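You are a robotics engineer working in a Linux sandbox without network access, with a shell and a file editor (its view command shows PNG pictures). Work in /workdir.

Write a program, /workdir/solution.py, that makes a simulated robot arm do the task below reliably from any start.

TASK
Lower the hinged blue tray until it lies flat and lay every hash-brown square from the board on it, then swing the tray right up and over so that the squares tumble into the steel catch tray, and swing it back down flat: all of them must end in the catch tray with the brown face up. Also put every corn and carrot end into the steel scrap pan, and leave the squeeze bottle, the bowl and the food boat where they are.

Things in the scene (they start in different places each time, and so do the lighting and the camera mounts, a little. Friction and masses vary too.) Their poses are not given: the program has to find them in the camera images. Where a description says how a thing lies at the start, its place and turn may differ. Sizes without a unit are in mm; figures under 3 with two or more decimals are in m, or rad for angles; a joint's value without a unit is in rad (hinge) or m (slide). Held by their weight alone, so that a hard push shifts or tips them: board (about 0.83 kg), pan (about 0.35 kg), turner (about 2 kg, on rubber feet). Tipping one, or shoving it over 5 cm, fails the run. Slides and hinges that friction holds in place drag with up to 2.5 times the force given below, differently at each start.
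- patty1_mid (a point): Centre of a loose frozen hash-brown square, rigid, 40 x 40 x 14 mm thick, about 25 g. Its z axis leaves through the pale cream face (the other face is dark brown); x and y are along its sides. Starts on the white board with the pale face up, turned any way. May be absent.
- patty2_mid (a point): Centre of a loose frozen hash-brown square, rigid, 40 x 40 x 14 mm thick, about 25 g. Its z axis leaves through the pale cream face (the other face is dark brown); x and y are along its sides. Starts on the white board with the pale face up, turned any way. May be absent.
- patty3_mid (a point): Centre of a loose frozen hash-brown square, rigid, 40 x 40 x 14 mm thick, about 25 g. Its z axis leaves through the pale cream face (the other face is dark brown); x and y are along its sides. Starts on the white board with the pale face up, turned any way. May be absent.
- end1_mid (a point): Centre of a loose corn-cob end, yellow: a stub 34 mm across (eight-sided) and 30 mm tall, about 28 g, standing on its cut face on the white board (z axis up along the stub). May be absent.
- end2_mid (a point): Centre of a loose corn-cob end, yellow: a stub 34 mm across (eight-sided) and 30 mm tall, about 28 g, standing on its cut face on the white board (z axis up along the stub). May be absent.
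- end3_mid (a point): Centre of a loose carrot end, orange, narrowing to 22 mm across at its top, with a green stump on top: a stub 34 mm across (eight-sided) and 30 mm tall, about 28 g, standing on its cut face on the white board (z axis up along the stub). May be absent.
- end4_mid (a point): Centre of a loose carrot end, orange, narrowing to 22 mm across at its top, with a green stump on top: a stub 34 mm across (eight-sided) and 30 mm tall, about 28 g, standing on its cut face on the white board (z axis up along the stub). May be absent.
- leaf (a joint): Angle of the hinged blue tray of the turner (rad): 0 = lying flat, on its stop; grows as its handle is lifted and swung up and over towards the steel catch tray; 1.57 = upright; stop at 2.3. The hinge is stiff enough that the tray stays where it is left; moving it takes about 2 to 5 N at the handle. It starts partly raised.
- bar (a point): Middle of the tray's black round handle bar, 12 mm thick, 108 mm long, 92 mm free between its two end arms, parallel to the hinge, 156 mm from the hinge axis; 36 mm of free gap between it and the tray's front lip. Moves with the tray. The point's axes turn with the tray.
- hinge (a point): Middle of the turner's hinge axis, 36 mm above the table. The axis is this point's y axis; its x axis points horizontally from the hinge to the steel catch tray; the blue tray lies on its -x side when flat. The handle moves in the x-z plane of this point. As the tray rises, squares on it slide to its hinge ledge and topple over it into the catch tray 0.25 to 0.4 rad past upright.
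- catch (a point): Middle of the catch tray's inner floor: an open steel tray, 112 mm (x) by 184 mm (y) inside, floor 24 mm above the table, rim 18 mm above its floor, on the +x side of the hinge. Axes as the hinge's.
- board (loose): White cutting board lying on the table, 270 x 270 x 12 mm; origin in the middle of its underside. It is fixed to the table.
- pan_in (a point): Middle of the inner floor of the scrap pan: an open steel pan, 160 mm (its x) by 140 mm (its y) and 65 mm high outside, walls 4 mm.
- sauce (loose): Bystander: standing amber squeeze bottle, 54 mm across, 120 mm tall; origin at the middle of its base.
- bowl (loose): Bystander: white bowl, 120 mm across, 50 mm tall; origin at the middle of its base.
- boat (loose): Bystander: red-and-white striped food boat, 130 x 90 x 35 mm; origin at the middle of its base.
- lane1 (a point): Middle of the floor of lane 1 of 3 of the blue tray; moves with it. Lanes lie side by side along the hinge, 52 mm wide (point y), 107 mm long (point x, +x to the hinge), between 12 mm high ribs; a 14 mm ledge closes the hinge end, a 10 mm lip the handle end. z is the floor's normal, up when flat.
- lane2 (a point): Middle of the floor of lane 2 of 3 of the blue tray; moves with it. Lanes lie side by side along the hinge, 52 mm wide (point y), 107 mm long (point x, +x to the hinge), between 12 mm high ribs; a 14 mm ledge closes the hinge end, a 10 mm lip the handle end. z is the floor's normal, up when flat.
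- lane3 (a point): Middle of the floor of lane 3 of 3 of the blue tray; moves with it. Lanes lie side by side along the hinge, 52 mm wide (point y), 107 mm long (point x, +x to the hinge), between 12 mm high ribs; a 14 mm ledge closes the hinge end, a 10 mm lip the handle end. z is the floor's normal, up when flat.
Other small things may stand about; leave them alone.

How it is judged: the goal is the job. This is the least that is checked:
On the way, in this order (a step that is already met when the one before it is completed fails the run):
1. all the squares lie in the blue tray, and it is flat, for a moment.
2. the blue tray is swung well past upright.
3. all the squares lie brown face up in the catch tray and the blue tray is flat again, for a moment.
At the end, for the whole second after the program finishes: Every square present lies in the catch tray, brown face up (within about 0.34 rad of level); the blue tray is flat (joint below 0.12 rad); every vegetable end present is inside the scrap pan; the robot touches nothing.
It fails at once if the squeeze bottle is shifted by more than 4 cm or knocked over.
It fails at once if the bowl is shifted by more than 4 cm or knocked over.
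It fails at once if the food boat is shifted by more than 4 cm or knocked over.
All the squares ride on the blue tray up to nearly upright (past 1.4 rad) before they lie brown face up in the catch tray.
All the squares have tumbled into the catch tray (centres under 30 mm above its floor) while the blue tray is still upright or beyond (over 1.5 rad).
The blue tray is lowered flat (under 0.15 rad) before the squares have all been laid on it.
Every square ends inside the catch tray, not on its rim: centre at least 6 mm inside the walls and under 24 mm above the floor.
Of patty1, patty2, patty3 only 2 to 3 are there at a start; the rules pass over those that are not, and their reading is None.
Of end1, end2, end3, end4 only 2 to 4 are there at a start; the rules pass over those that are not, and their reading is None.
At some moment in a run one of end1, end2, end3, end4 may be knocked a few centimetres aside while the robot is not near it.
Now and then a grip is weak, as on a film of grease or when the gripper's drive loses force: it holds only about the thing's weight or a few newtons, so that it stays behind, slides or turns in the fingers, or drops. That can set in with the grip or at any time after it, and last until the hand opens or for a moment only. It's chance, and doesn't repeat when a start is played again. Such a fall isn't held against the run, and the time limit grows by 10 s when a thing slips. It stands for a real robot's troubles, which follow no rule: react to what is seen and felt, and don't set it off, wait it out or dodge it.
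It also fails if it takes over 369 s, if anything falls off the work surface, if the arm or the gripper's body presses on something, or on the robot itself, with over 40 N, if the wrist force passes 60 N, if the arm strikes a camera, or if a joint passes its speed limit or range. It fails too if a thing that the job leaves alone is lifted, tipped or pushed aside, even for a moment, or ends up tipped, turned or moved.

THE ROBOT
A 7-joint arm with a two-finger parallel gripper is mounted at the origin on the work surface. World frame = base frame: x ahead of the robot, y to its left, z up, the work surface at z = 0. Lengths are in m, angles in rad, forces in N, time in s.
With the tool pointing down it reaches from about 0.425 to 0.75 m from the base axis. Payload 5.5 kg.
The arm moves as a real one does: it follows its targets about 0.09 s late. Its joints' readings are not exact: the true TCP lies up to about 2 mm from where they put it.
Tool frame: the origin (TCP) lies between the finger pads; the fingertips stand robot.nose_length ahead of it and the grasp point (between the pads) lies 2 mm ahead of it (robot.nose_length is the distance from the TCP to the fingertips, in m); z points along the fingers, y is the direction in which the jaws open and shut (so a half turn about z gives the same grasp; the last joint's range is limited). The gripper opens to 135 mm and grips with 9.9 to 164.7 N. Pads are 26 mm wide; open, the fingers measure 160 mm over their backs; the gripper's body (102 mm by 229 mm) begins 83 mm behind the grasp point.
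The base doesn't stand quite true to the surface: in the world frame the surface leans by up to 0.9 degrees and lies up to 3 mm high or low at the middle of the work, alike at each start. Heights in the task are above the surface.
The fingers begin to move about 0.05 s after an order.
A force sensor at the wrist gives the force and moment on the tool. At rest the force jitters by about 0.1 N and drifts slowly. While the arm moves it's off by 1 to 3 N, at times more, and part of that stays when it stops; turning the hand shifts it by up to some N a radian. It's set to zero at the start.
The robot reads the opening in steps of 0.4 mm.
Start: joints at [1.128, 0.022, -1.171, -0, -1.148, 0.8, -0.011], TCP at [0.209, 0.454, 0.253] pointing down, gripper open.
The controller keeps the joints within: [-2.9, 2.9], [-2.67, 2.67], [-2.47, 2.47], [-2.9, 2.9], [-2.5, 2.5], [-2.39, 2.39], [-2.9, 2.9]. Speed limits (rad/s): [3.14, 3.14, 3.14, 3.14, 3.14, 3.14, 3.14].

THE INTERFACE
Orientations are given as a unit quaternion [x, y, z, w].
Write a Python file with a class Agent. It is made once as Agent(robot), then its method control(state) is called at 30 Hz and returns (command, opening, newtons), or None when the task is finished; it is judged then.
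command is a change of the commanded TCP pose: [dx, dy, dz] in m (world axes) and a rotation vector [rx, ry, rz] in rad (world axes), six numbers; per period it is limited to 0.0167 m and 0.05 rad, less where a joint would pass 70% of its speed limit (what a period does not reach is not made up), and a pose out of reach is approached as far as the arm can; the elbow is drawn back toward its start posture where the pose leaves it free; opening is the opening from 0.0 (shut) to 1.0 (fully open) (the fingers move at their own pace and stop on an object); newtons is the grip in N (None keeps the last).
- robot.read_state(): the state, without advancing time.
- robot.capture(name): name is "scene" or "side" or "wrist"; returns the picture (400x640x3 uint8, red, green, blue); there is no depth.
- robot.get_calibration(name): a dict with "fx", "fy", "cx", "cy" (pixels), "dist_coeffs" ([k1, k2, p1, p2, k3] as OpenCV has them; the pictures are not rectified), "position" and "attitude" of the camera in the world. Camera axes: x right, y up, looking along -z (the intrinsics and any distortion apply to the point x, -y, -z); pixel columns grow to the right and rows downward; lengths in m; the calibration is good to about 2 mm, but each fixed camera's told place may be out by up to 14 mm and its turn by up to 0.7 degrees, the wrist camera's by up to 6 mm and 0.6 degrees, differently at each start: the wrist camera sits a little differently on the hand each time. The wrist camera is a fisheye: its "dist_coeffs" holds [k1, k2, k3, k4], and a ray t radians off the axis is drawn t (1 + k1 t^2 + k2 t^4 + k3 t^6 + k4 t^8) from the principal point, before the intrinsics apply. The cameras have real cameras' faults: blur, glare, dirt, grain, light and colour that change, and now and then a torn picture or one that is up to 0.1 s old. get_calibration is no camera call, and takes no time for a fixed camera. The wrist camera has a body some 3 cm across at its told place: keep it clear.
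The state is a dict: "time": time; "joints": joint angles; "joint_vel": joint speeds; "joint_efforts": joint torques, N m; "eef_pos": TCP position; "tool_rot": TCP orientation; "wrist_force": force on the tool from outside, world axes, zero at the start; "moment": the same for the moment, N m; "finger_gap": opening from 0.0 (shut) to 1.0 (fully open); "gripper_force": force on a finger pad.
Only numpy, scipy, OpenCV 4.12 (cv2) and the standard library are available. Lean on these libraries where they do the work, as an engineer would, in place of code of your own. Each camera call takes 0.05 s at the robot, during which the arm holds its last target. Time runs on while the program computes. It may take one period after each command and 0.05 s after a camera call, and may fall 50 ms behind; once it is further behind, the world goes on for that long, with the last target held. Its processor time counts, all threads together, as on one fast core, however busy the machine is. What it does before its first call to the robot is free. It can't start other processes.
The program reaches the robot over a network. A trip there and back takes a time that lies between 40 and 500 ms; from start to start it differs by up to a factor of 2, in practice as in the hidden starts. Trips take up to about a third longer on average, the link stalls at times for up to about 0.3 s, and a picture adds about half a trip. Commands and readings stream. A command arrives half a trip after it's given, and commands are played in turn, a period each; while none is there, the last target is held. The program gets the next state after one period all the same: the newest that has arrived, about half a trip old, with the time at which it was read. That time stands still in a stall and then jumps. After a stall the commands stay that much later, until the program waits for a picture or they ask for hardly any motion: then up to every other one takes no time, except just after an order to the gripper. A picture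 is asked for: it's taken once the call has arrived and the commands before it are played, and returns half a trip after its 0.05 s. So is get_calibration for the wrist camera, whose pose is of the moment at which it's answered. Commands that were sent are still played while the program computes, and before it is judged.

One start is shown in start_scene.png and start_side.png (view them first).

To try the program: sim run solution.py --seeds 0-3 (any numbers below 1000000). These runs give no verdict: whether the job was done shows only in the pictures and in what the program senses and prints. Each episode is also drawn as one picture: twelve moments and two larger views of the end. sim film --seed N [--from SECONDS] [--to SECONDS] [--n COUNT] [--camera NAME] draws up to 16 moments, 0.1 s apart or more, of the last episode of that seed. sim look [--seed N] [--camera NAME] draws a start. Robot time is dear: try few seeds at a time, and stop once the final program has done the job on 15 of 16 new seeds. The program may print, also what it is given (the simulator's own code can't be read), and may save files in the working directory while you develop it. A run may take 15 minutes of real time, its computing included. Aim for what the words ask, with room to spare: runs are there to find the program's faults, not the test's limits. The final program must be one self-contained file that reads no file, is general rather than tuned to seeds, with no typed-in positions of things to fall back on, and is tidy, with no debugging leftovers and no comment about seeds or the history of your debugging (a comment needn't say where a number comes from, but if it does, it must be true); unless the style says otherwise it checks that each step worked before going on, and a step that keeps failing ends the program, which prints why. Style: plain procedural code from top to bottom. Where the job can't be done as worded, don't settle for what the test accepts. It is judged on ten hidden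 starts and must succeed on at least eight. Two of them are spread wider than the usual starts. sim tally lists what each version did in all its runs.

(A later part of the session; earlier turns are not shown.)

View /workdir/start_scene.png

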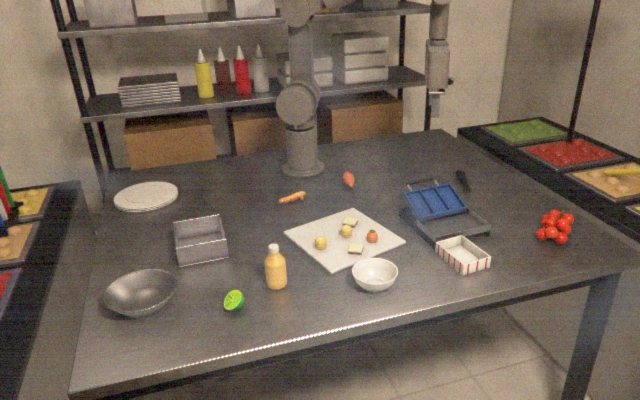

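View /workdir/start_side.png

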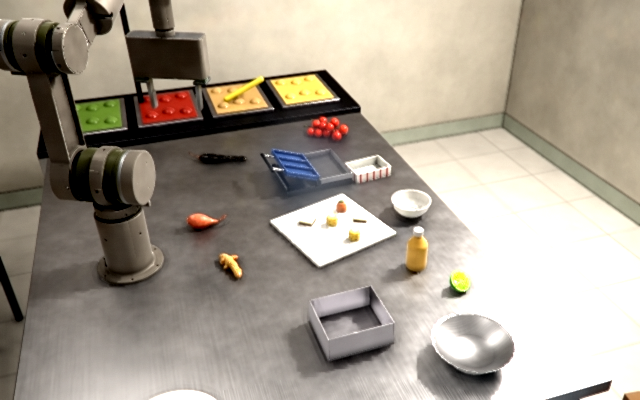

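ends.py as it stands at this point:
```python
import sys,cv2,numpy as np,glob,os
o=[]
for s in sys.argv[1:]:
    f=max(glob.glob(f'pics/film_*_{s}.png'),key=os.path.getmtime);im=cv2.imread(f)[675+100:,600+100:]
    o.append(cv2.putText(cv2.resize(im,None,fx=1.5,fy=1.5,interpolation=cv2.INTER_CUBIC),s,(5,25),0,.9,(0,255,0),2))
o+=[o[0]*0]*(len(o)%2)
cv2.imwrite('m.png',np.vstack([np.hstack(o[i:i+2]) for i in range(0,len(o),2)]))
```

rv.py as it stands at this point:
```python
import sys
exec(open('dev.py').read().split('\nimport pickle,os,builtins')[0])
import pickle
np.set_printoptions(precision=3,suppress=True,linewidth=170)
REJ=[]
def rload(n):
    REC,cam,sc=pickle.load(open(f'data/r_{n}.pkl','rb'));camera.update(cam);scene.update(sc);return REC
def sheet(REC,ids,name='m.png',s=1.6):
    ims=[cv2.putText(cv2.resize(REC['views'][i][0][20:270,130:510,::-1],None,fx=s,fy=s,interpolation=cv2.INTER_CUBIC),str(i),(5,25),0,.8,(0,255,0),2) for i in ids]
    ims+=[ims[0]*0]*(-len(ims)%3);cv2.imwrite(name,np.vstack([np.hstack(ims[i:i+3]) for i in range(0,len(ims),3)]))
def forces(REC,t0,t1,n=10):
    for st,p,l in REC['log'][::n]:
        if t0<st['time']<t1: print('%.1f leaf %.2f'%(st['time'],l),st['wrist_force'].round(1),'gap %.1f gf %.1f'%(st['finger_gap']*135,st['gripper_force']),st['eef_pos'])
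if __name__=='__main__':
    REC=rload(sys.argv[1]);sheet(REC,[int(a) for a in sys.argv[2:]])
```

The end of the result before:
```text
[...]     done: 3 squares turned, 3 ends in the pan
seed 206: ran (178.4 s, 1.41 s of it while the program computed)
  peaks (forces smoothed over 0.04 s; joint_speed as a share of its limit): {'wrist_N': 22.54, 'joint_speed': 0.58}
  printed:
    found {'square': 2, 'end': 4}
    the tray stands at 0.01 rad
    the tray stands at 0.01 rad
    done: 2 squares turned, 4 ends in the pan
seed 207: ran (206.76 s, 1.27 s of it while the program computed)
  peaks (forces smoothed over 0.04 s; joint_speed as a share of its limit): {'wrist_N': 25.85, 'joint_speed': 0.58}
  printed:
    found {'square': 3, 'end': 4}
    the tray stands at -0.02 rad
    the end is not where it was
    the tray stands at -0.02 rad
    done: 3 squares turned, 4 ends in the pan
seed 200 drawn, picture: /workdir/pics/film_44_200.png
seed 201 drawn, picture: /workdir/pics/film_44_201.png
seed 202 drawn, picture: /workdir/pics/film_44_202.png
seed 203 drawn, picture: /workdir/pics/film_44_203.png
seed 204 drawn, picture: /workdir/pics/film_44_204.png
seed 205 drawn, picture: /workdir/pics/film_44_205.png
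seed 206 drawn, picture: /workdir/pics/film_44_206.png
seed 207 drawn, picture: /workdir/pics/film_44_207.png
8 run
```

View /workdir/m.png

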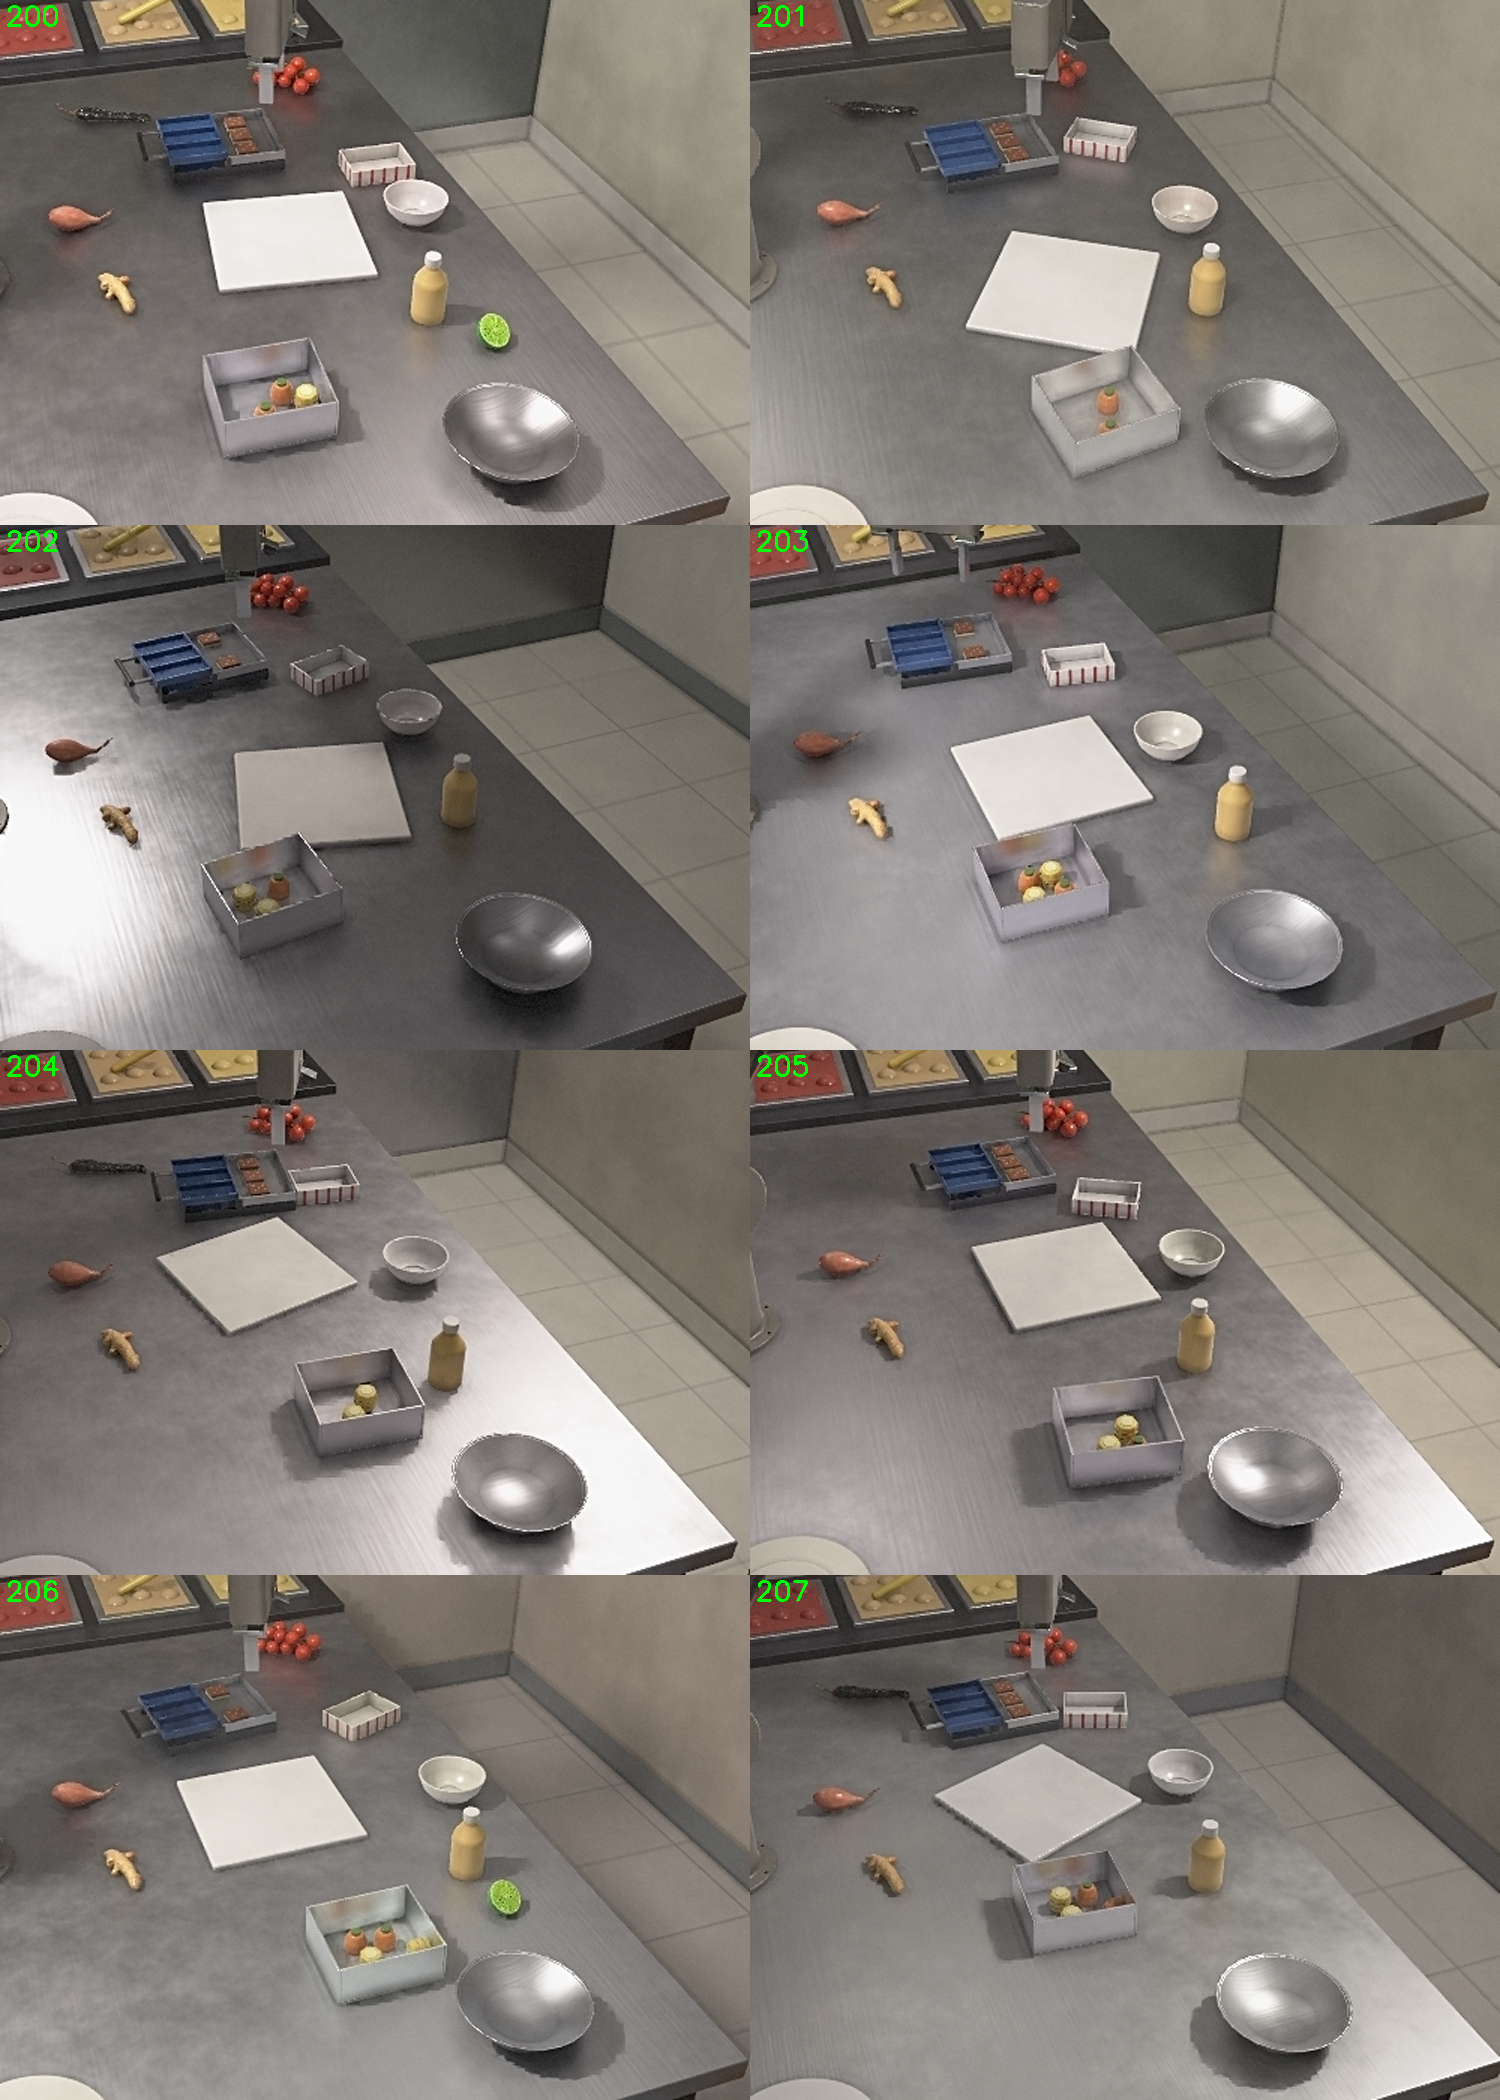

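```bash
cd /workdir; sim run solution.py --seeds 208-215 | grep -v picture; python3 ends.py 208 209 210 211 212 213 214 215
```

View /workdir/m.png

```text
seed 208: ran (174.76 s, 1.55 s of it while the program computed)
  peaks (forces smoothed over 0.04 s; joint_speed as a share of its limit): {'wrist_N': 24.33, 'joint_speed': 0.58}
  printed:
    found {'square': 3, 'end': 2}
    the tray stands at 0.01 rad
    the end is not where it was
    the tray stands at 0.01 rad
    done: 3 squares turned, 2 ends in the pan
seed 209: ran (162.89 s, 1.26 s of it while the program computed)
  peaks (forces smoothed over 0.04 s; joint_speed as a share of its limit): {'wrist_N': 23.29, 'joint_speed': 0.58}
  printed:
    found {'square': 2, 'end': 3}
    the tray stands at 0.00 rad
    the tray stands at 0.00 rad
    done: 2 squares turned, 3 ends in the pan
seed 210: ran (155.12 s, 1.27 s of it while the program computed)
  peaks (forces smoothed over 0.04 s; joint_speed as a share of its limit): {'wrist_N': 25.0, 'joint_speed': 0.46}
  printed:
    found {'square': 2, 'end': 2}
    the tray stands at 0.02 rad
    the end is not where it was
    the tray stands at 0.02 rad
    done: 2 squares turned, 2 ends in the pan
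seed 211: ran (165.47 s, 1.03 s of it while the program computed)
  peaks (forces smoothed over 0.04 s; joint_speed as a share of its limit): {'wrist_N': 22.4, 'joint_speed': 0.59}
  printed:
    found {'square': 2, 'end': 3}
    the tray stands at 0.03 rad
    an end fell from the hand
    the tray stands at 0.02 rad
    done: 2 squares turned, 3 ends in the pan
seed 212: ran (174.58 s, 1.3 s of it while the program computed)
  peaks (forces smoothed over 0.04 s; joint_speed as a share of its limit): {'wrist_N': 25.41, 'joint_speed': 0.53}
  printed:
    found {'square': 2, 'end': 3}
    the tray stands at -0.01 rad
    the tray stands at -0.01 rad
    done: 2 squares turned, 3 ends in the pan
seed 213: ran (184.99 s, 1.12 s of it while the program computed)
  peaks (forces smoothed over 0.04 s; joint_speed as a share of its limit): {'wrist_N': 27.59, 'joint_speed': 0.58}
  printed:
    found {'square': 3, 'end': 4}
    the tray stands at -0.00 rad
    the tray stands at -0.00 rad
    done: 3 squares turned, 4 ends in the pan
seed 214: ran (263.16 s, 3.28 s of it while the program computed)
  peaks (forces smoothed over 0.04 s; joint_speed as a share of its limit): {'wrist_N': 32.71, 'joint_speed': 0.58}
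  printed:
    found {'square': 3, 'end': 4}
    the tray stands at -0.01 rad
    the end is not where it was
    one square is nowhere to be seen; going on without it
    the square is not where it was
    the square is not where it was
    the square is not where it was
    the square is not where it was
    the square is not where it was
    the square is not where it was
    the square is not where it was
    the square is not where it was
    the tray stands at -0.01 rad
    giving up: one square is not accounted for
seed 215: ran (164.38 s, 1.62 s of it while the program computed)
  peaks (forces smoothed over 0.04 s; joint_speed as a share of its limit): {'wrist_N': 23.69, 'joint_speed': 0.58}
  printed:
    found {'square': 2, 'end': 3}
    the tray stands at 0.01 rad
    the tray stands at 0.00 rad
    done: 2 squares turned, 3 ends in the pan
8 run
```

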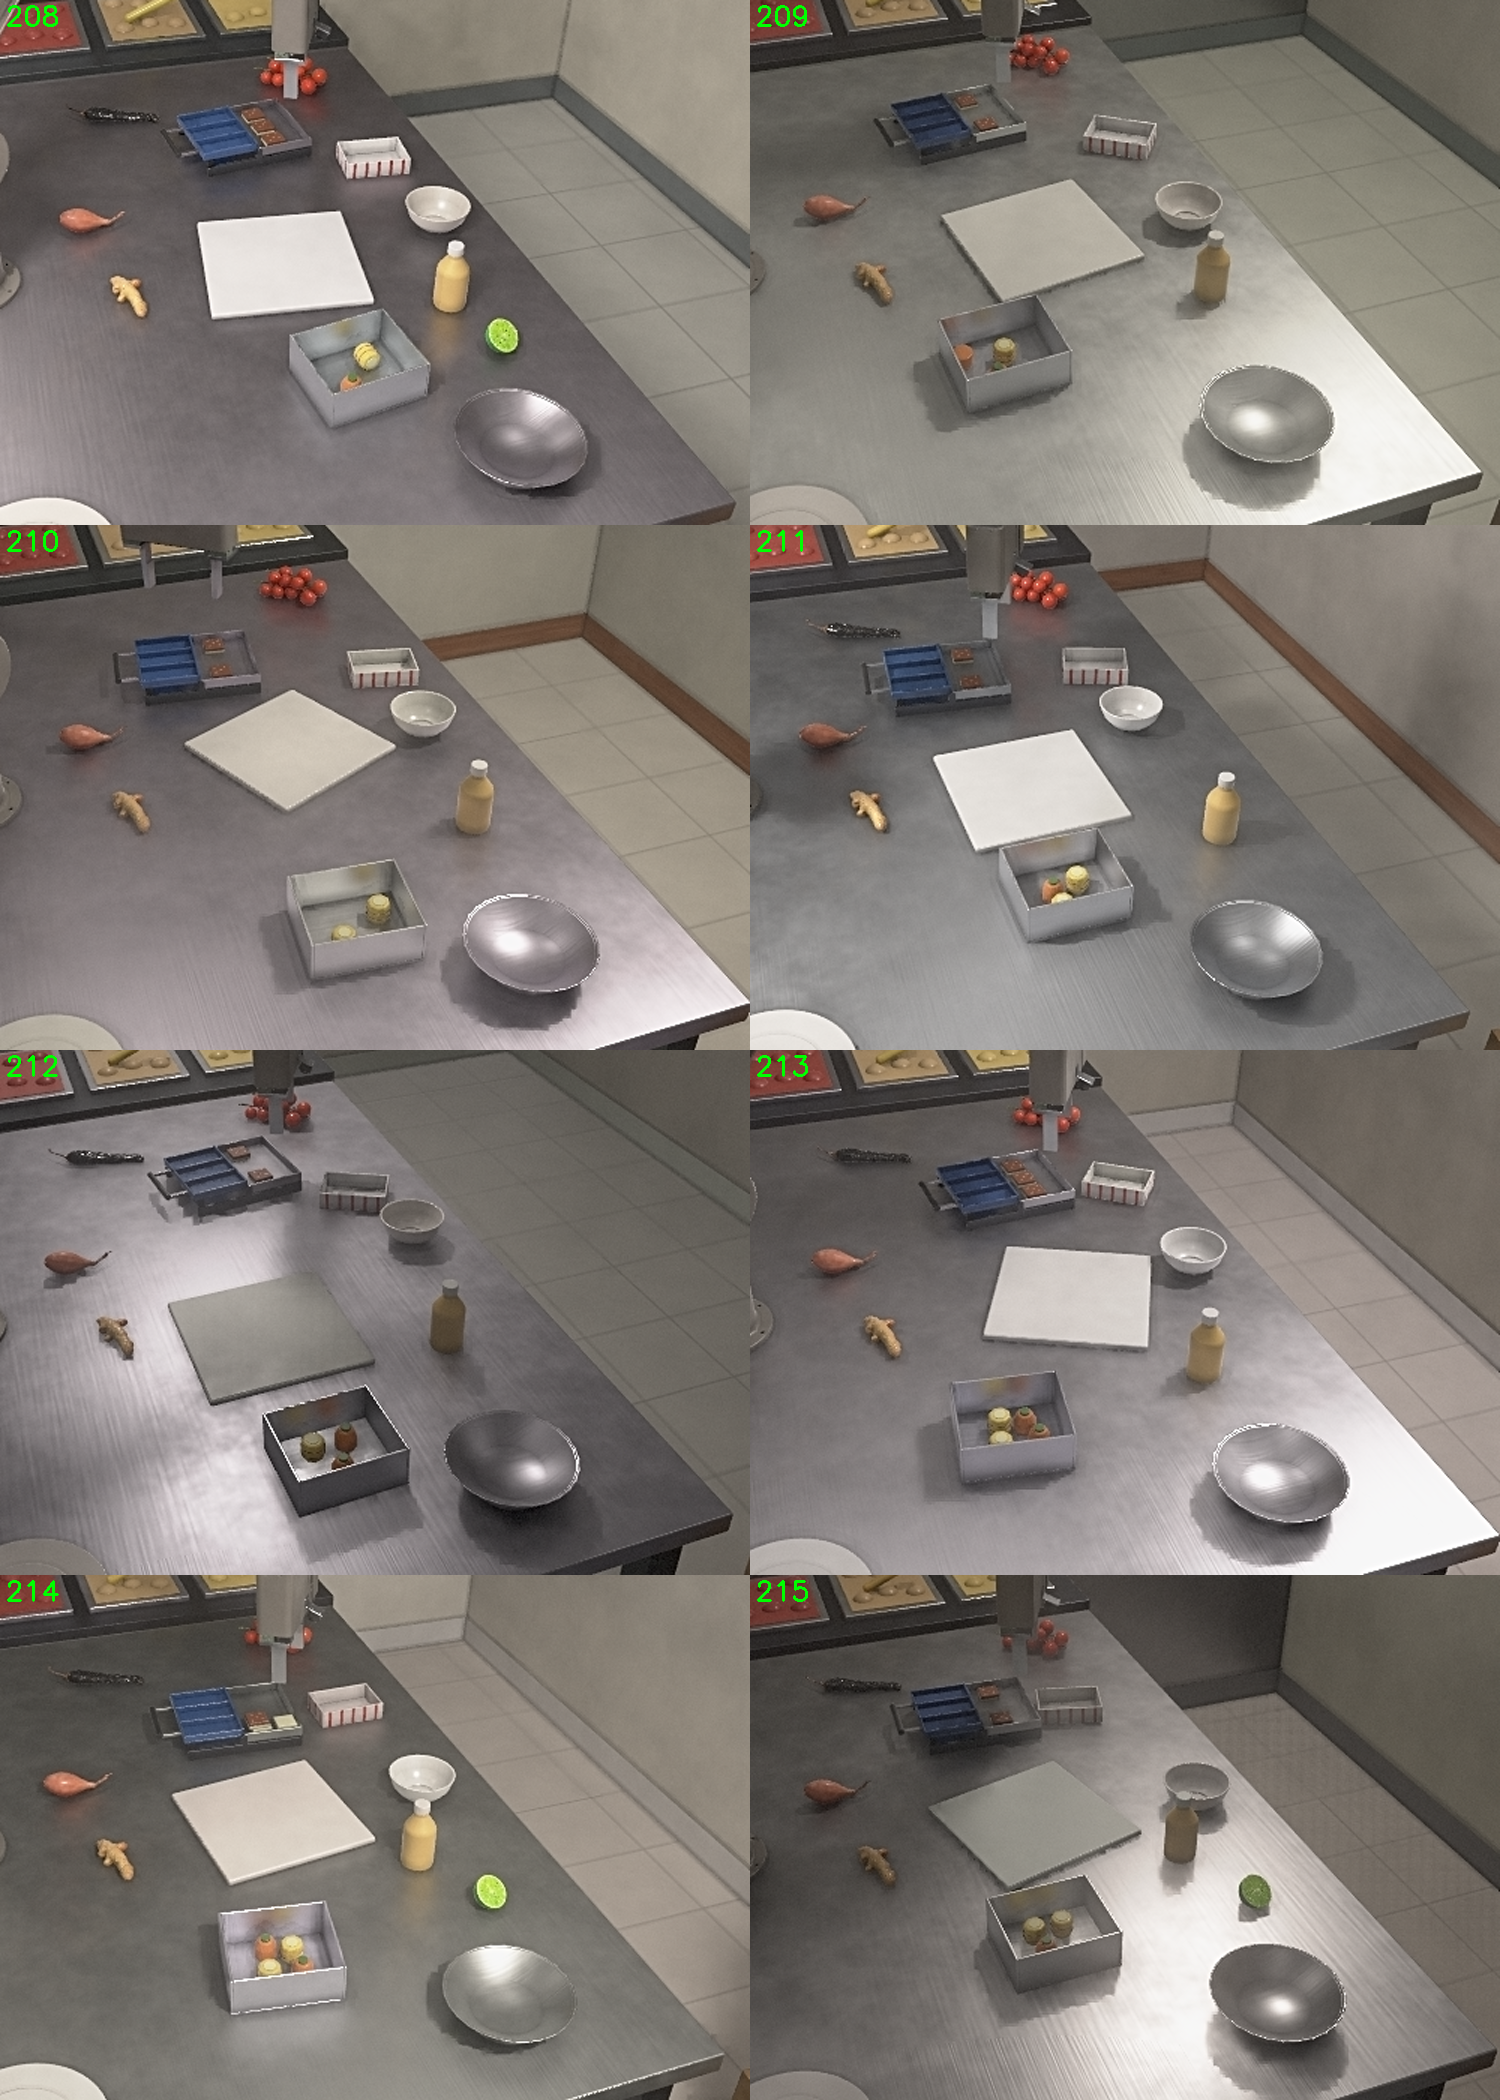

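```bash
cd /workdir; sim film --seed 214 --from 110 --to 235 --n 16 --camera wrist; sim tally solution.py; grep -n "DBG\|seed\|open(" solution.py; ls -t pics | head -2
```

```text
picture: /workdir/pics/part_2_214.png
versions 1-1: 1 runs
version 2, explore2.py: 5 runs, on seeds 1-5; peak wrist force 4 N, highest fall 0 mm, largest shift of a thing to be left alone 0 mm
version 3, dev.py: 2 runs, on seeds 1-2; peak wrist force 18 N, highest fall 0 mm, largest shift of a thing to be left alone 0 mm
version 4, dev.py: 1 runs, on seeds 1; peak wrist force 40 N, highest fall 31 mm, largest shift of a thing to be left alone 0 mm
version 5, dev.py: 4 runs, on seeds 0,2-4; peak wrist force 26 N, highest fall 31 mm, largest shift of a thing to be left alone 0 mm
version 6, devf.py: 2 runs, on seeds 3,5; peak wrist force 24 N, highest fall 58 mm, largest shift of a thing to be left alone 0 mm
version 7, devf.py: 1 runs, on seeds 3; peak wrist force 24 N, highest fall 63 mm, largest shift of a thing to be left alone 0 mm
version 8, dev.py: 4 runs, on seeds 10-13; peak wrist force 25 N, highest fall 38 mm, largest shift of a thing to be left alone 3 mm
version 9, dev.py: 4 runs, on seeds 10,12,14-15; peak wrist force 27 N, highest fall 31 mm, largest shift of a thing to be left alone 2 mm
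version 10, solution.py: 8 runs, on seeds 100-107; peak wrist force 28 N, highest fall 31 mm, largest shift of a thing to be left alone 10 mm
version 11, devf.py: 2 runs, on seeds 106-107; peak wrist force 4 N, highest fall 0 mm, largest shift of a thing to be left alone 0 mm
version 12, dev.py: 2 runs, on seeds 10,107; peak wrist force 43 N, highest fall 31 mm, largest shift of a thing to be left alone 0 mm
version 13, solution.py as it stands: 16 runs, on seeds 200-215; peak wrist force 33 N, highest fall 31 mm, largest shift of a thing to be left alone 0 mm
part_2_214.png
film_52_215.png
```

View /workdir/pics/part_2_214.png

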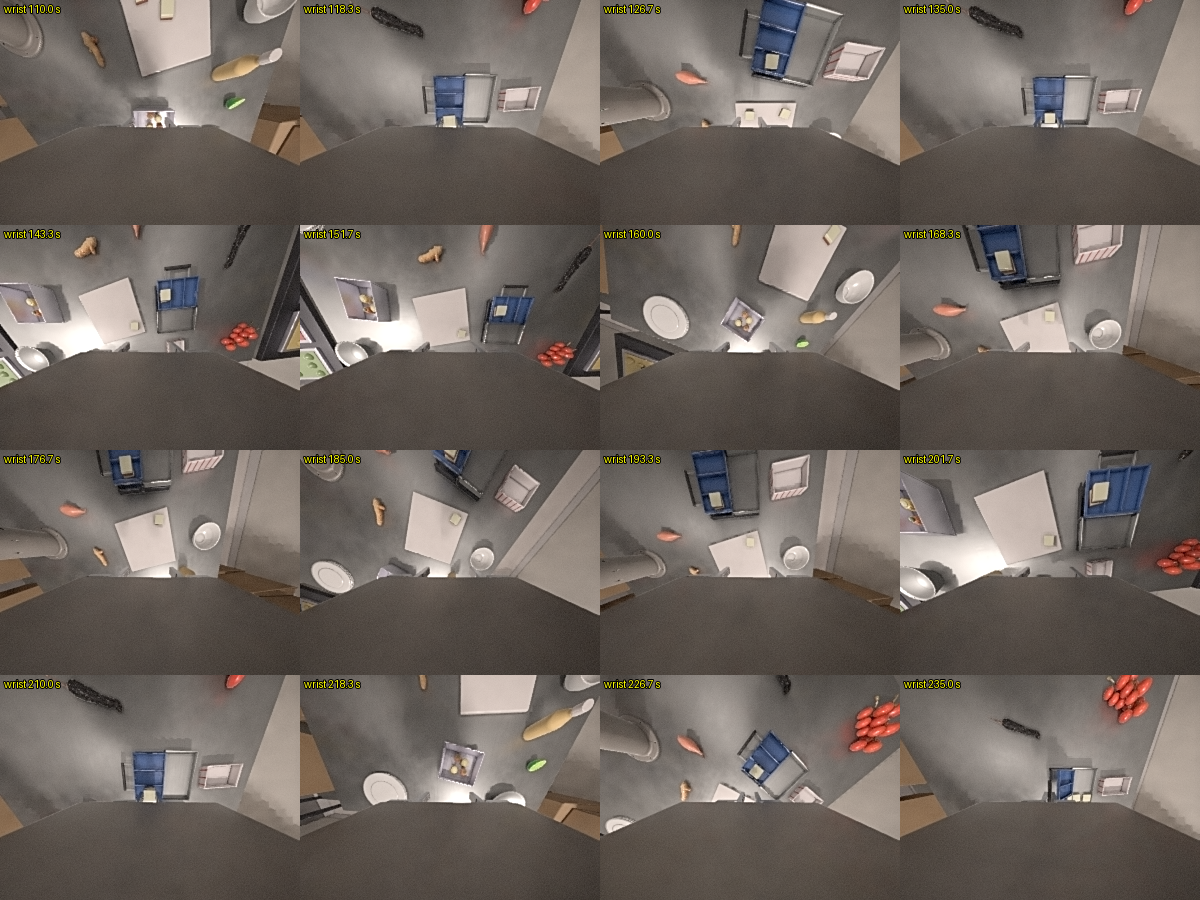

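```bash
cd /workdir; python3 - <<'E'
import subprocess,cv2,numpy as np
o=[]
for s in (100,101,102,103,104,105):
    f=subprocess.run(f'sim film --seed {s} --n 2 --camera side',shell=True,capture_output=True,text=True).stdout.split()[-1]
    im=cv2.imread(f);print(s,im.shape);w=im.shape[1]//2
    o.append(cv2.putText(cv2.resize(cv2.absdiff(im[:,:w],im[:,w:2*w])*np.uint8(1),(800,600)),str(s),(5,60),0,1,(0,255,0),2))
cv2.imwrite('m.png',cv2.convertScaleAbs(np.vstack([np.hstack(o[i:i+2]) for i in (0,2,4)]),alpha=3))
E
```

View /workdir/m.png

```text
100 (450, 1200, 3)
101 (450, 1200, 3)
102 (450, 1200, 3)
103 (450, 1200, 3)
104 (450, 1200, 3)
105 (450, 1200, 3)
```

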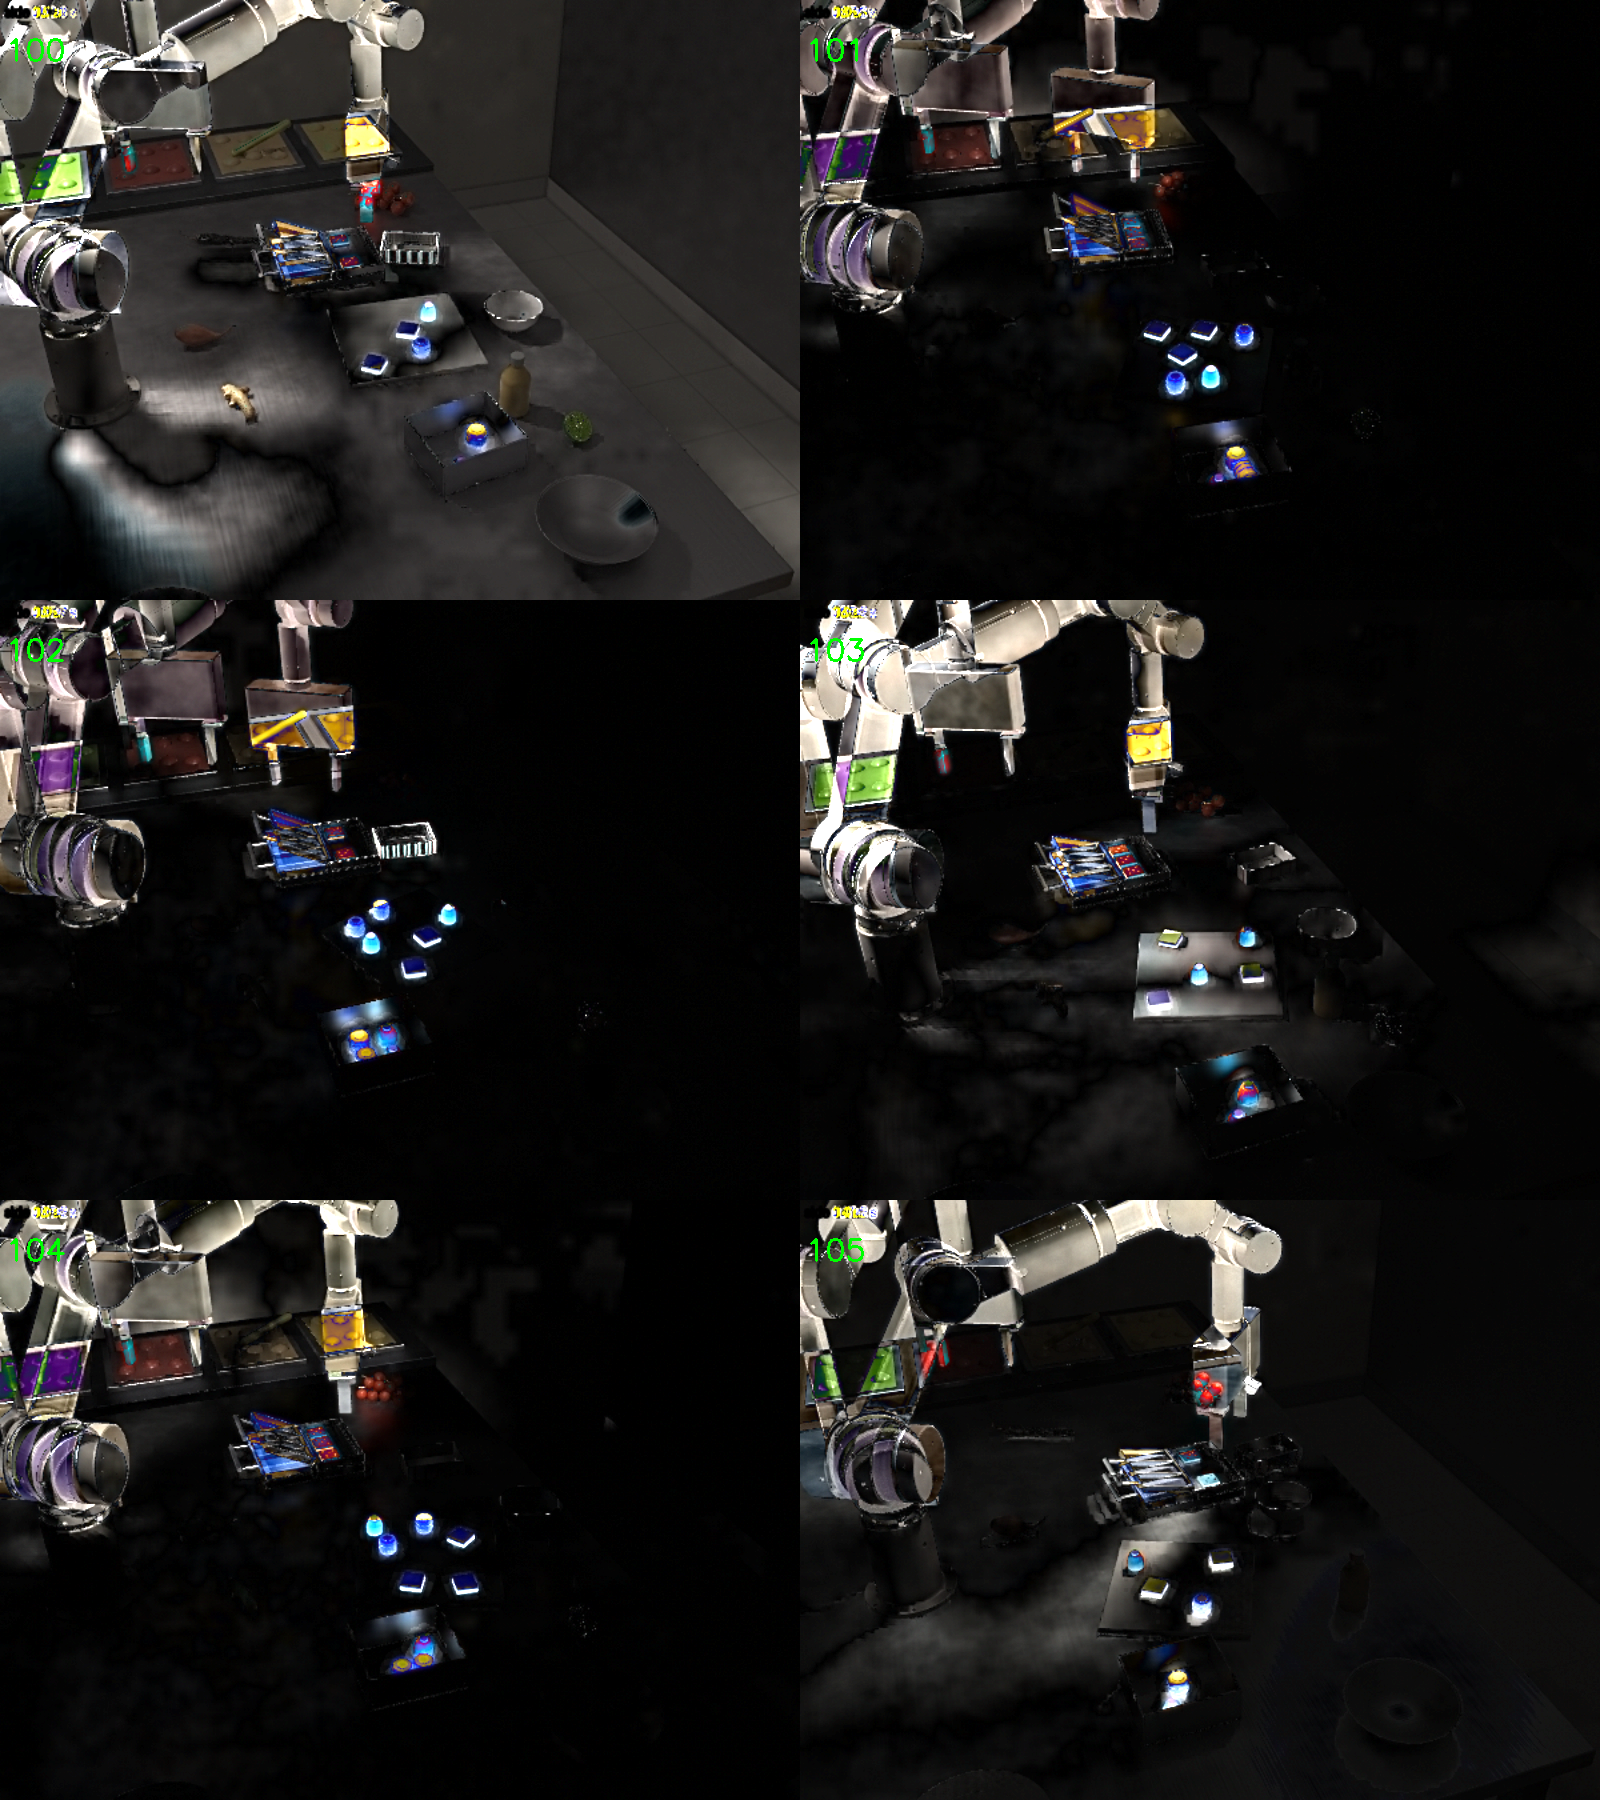

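```bash
cd /workdir; python3 - <<'E'
import subprocess,cv2,numpy as np
def film(*a): return cv2.imread(subprocess.run(['sim',*map(str,a)],capture_output=True,text=True).stdout.split()[-1])
o=[]
for t in (0,1,3,30,50,135,143,148,165):
    im=film('film','--seed',102,'--from',t,'--to',t+.2,'--n',2,'--camera','side')[:,:600]
    o.append(cv2.putText(cv2.resize(im[130:230,170:350],None,fx=3.4,fy=3.4,interpolation=cv2.INTER_CUBIC),str(t),(5,30),0,1,(0,255,0),2))
cv2.imwrite('m.png',np.vstack([np.hstack(o[i:i+3]) for i in (0,3,6)]))
w=film('look','--seed',214,'--camera','wrist');cv2.imwrite('w214.png',w)
from rv import *
R=rload(836911);v=make_view(w[:,:,::-1],R['log'][0][0]);s=(slice(0,220),slice(60,260))
cv2.imwrite('m2.png',cv2.resize(np.hstack([w[s]]+[np.clip(100+v[c][s]*500,0,255)[...,None].repeat(3,2).astype('u1') for c in('warm','red')]),None,fx=3,fy=3,interpolation=0))
E
```

View /workdir/m.png

View /workdir/m2.png

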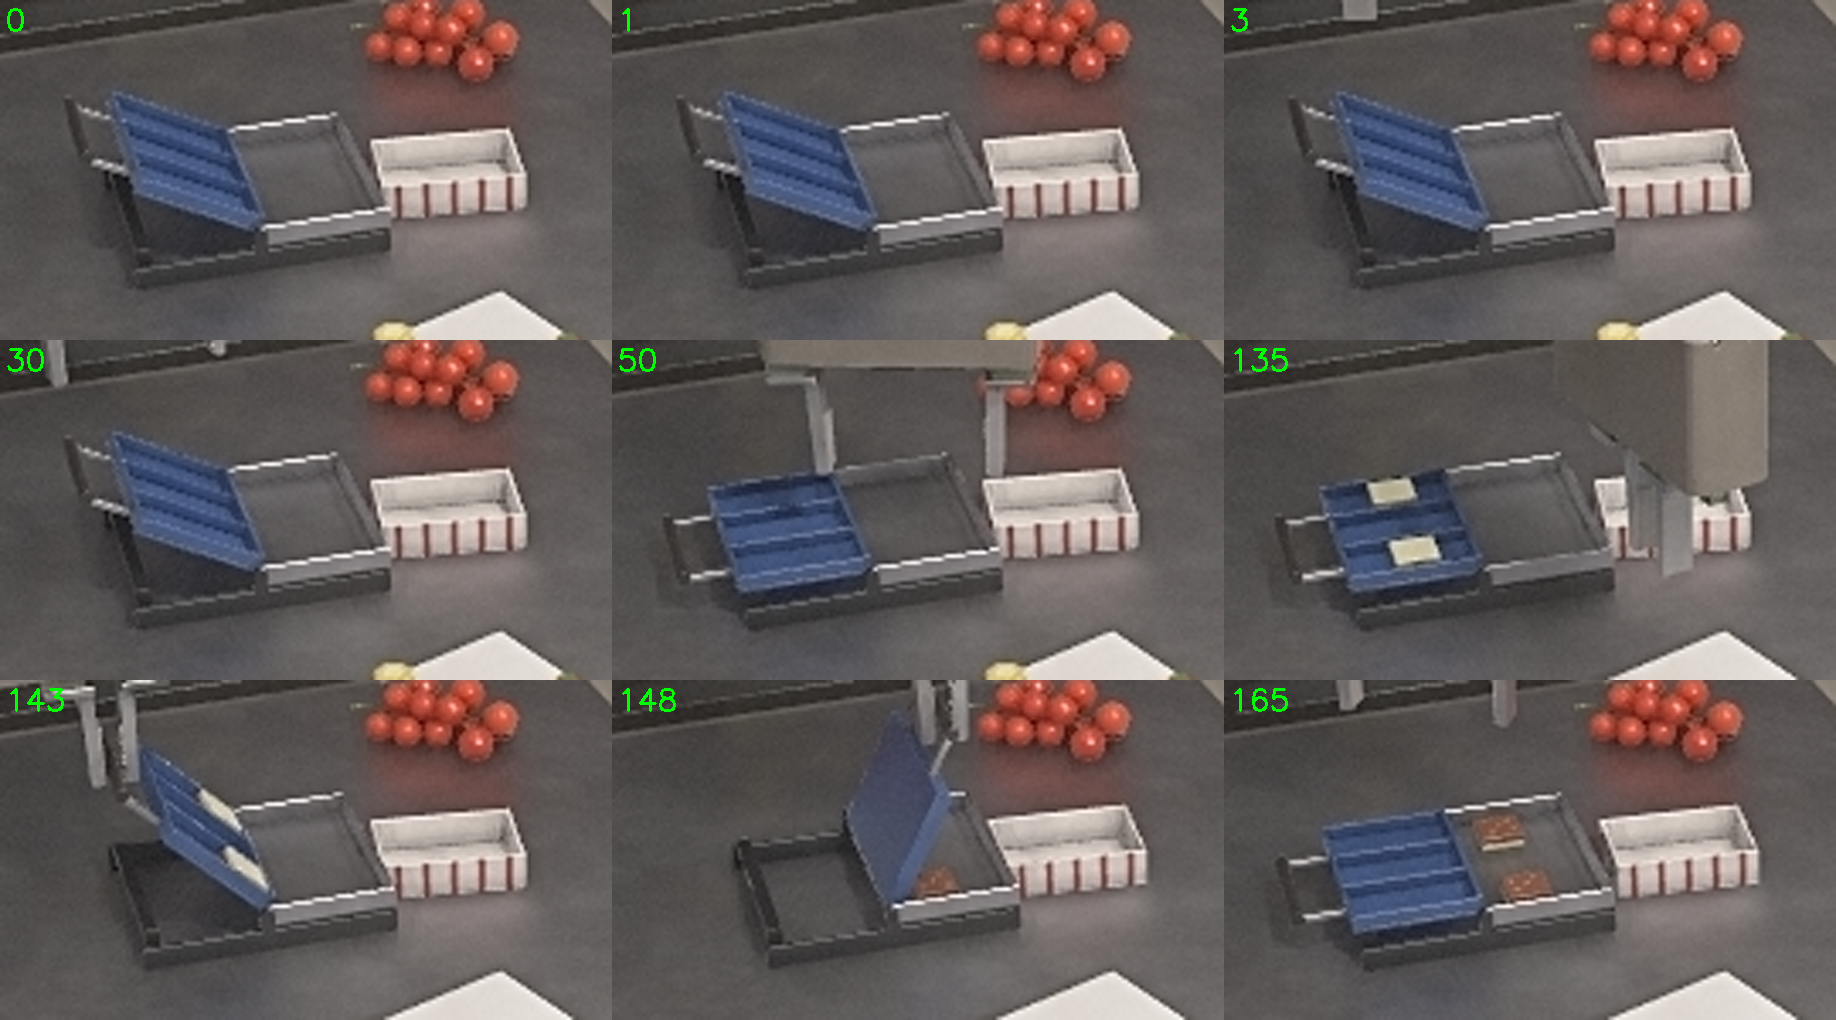

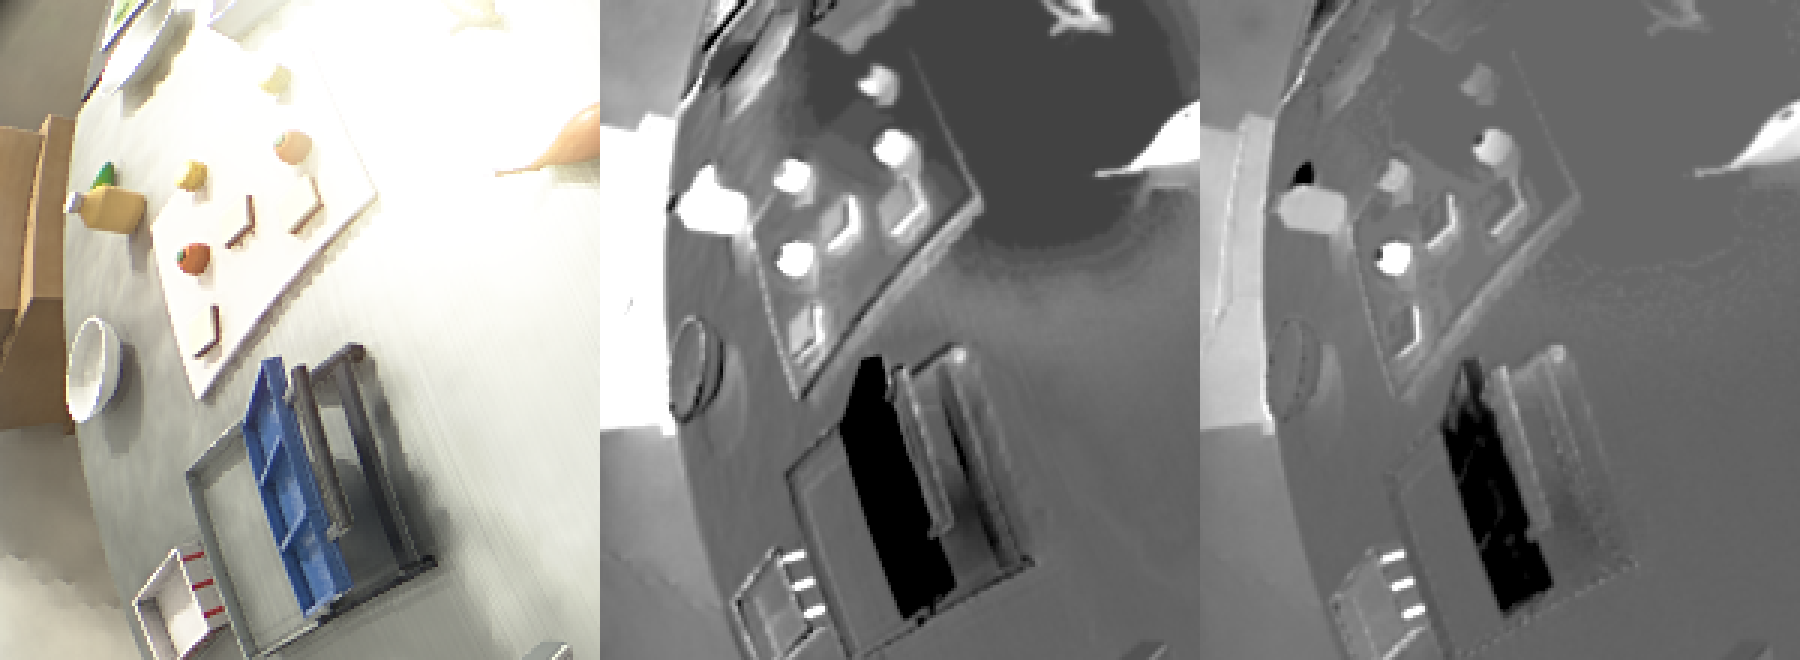

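```bash
cd /workdir && python3 -m py_compile solution.py && wc -l solution.py && grep -nE "DBG|seed|open\(|pickle|imwrite|imread" solution.py; grep -nE "^(import|from) " solution.py; sim tally | tail -40
```

```text
1226 solution.py
8:import itertools
10:import cv2
11:import numpy as np
12:from scipy import ndimage
13:from scipy.optimize import least_squares
14:from scipy.spatial.transform import Rotation
versions 1-1: 1 runs
version 2, explore2.py: 5 runs, on seeds 1-5; peak wrist force 4 N, highest fall 0 mm, largest shift of a thing to be left alone 0 mm
version 3, dev.py: 2 runs, on seeds 1-2; peak wrist force 18 N, highest fall 0 mm, largest shift of a thing to be left alone 0 mm
version 4, dev.py: 1 runs, on seeds 1; peak wrist force 40 N, highest fall 31 mm, largest shift of a thing to be left alone 0 mm
version 5, dev.py: 4 runs, on seeds 0,2-4; peak wrist force 26 N, highest fall 31 mm, largest shift of a thing to be left alone 0 mm
version 6, devf.py: 2 runs, on seeds 3,5; peak wrist force 24 N, highest fall 58 mm, largest shift of a thing to be left alone 0 mm
version 7, devf.py: 1 runs, on seeds 3; peak wrist force 24 N, highest fall 63 mm, largest shift of a thing to be left alone 0 mm
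version 8, dev.py: 4 runs, on seeds 10-13; peak wrist force 25 N, highest fall 38 mm, largest shift of a thing to be left alone 3 mm
version 9, dev.py: 4 runs, on seeds 10,12,14-15; peak wrist force 27 N, highest fall 31 mm, largest shift of a thing to be left alone 2 mm
version 10, solution.py: 8 runs, on seeds 100-107; peak wrist force 28 N, highest fall 31 mm, largest shift of a thing to be left alone 10 mm
version 11, devf.py: 2 runs, on seeds 106-107; peak wrist force 4 N, highest fall 0 mm, largest shift of a thing to be left alone 0 mm
version 12, dev.py: 2 runs, on seeds 10,107; peak wrist force 43 N, highest fall 31 mm, largest shift of a thing to be left alone 0 mm
version 13, solution.py as it stands: 16 runs, on seeds 200-215; peak wrist force 33 N, highest fall 31 mm, largest shift of a thing to be left alone 0 mm
```

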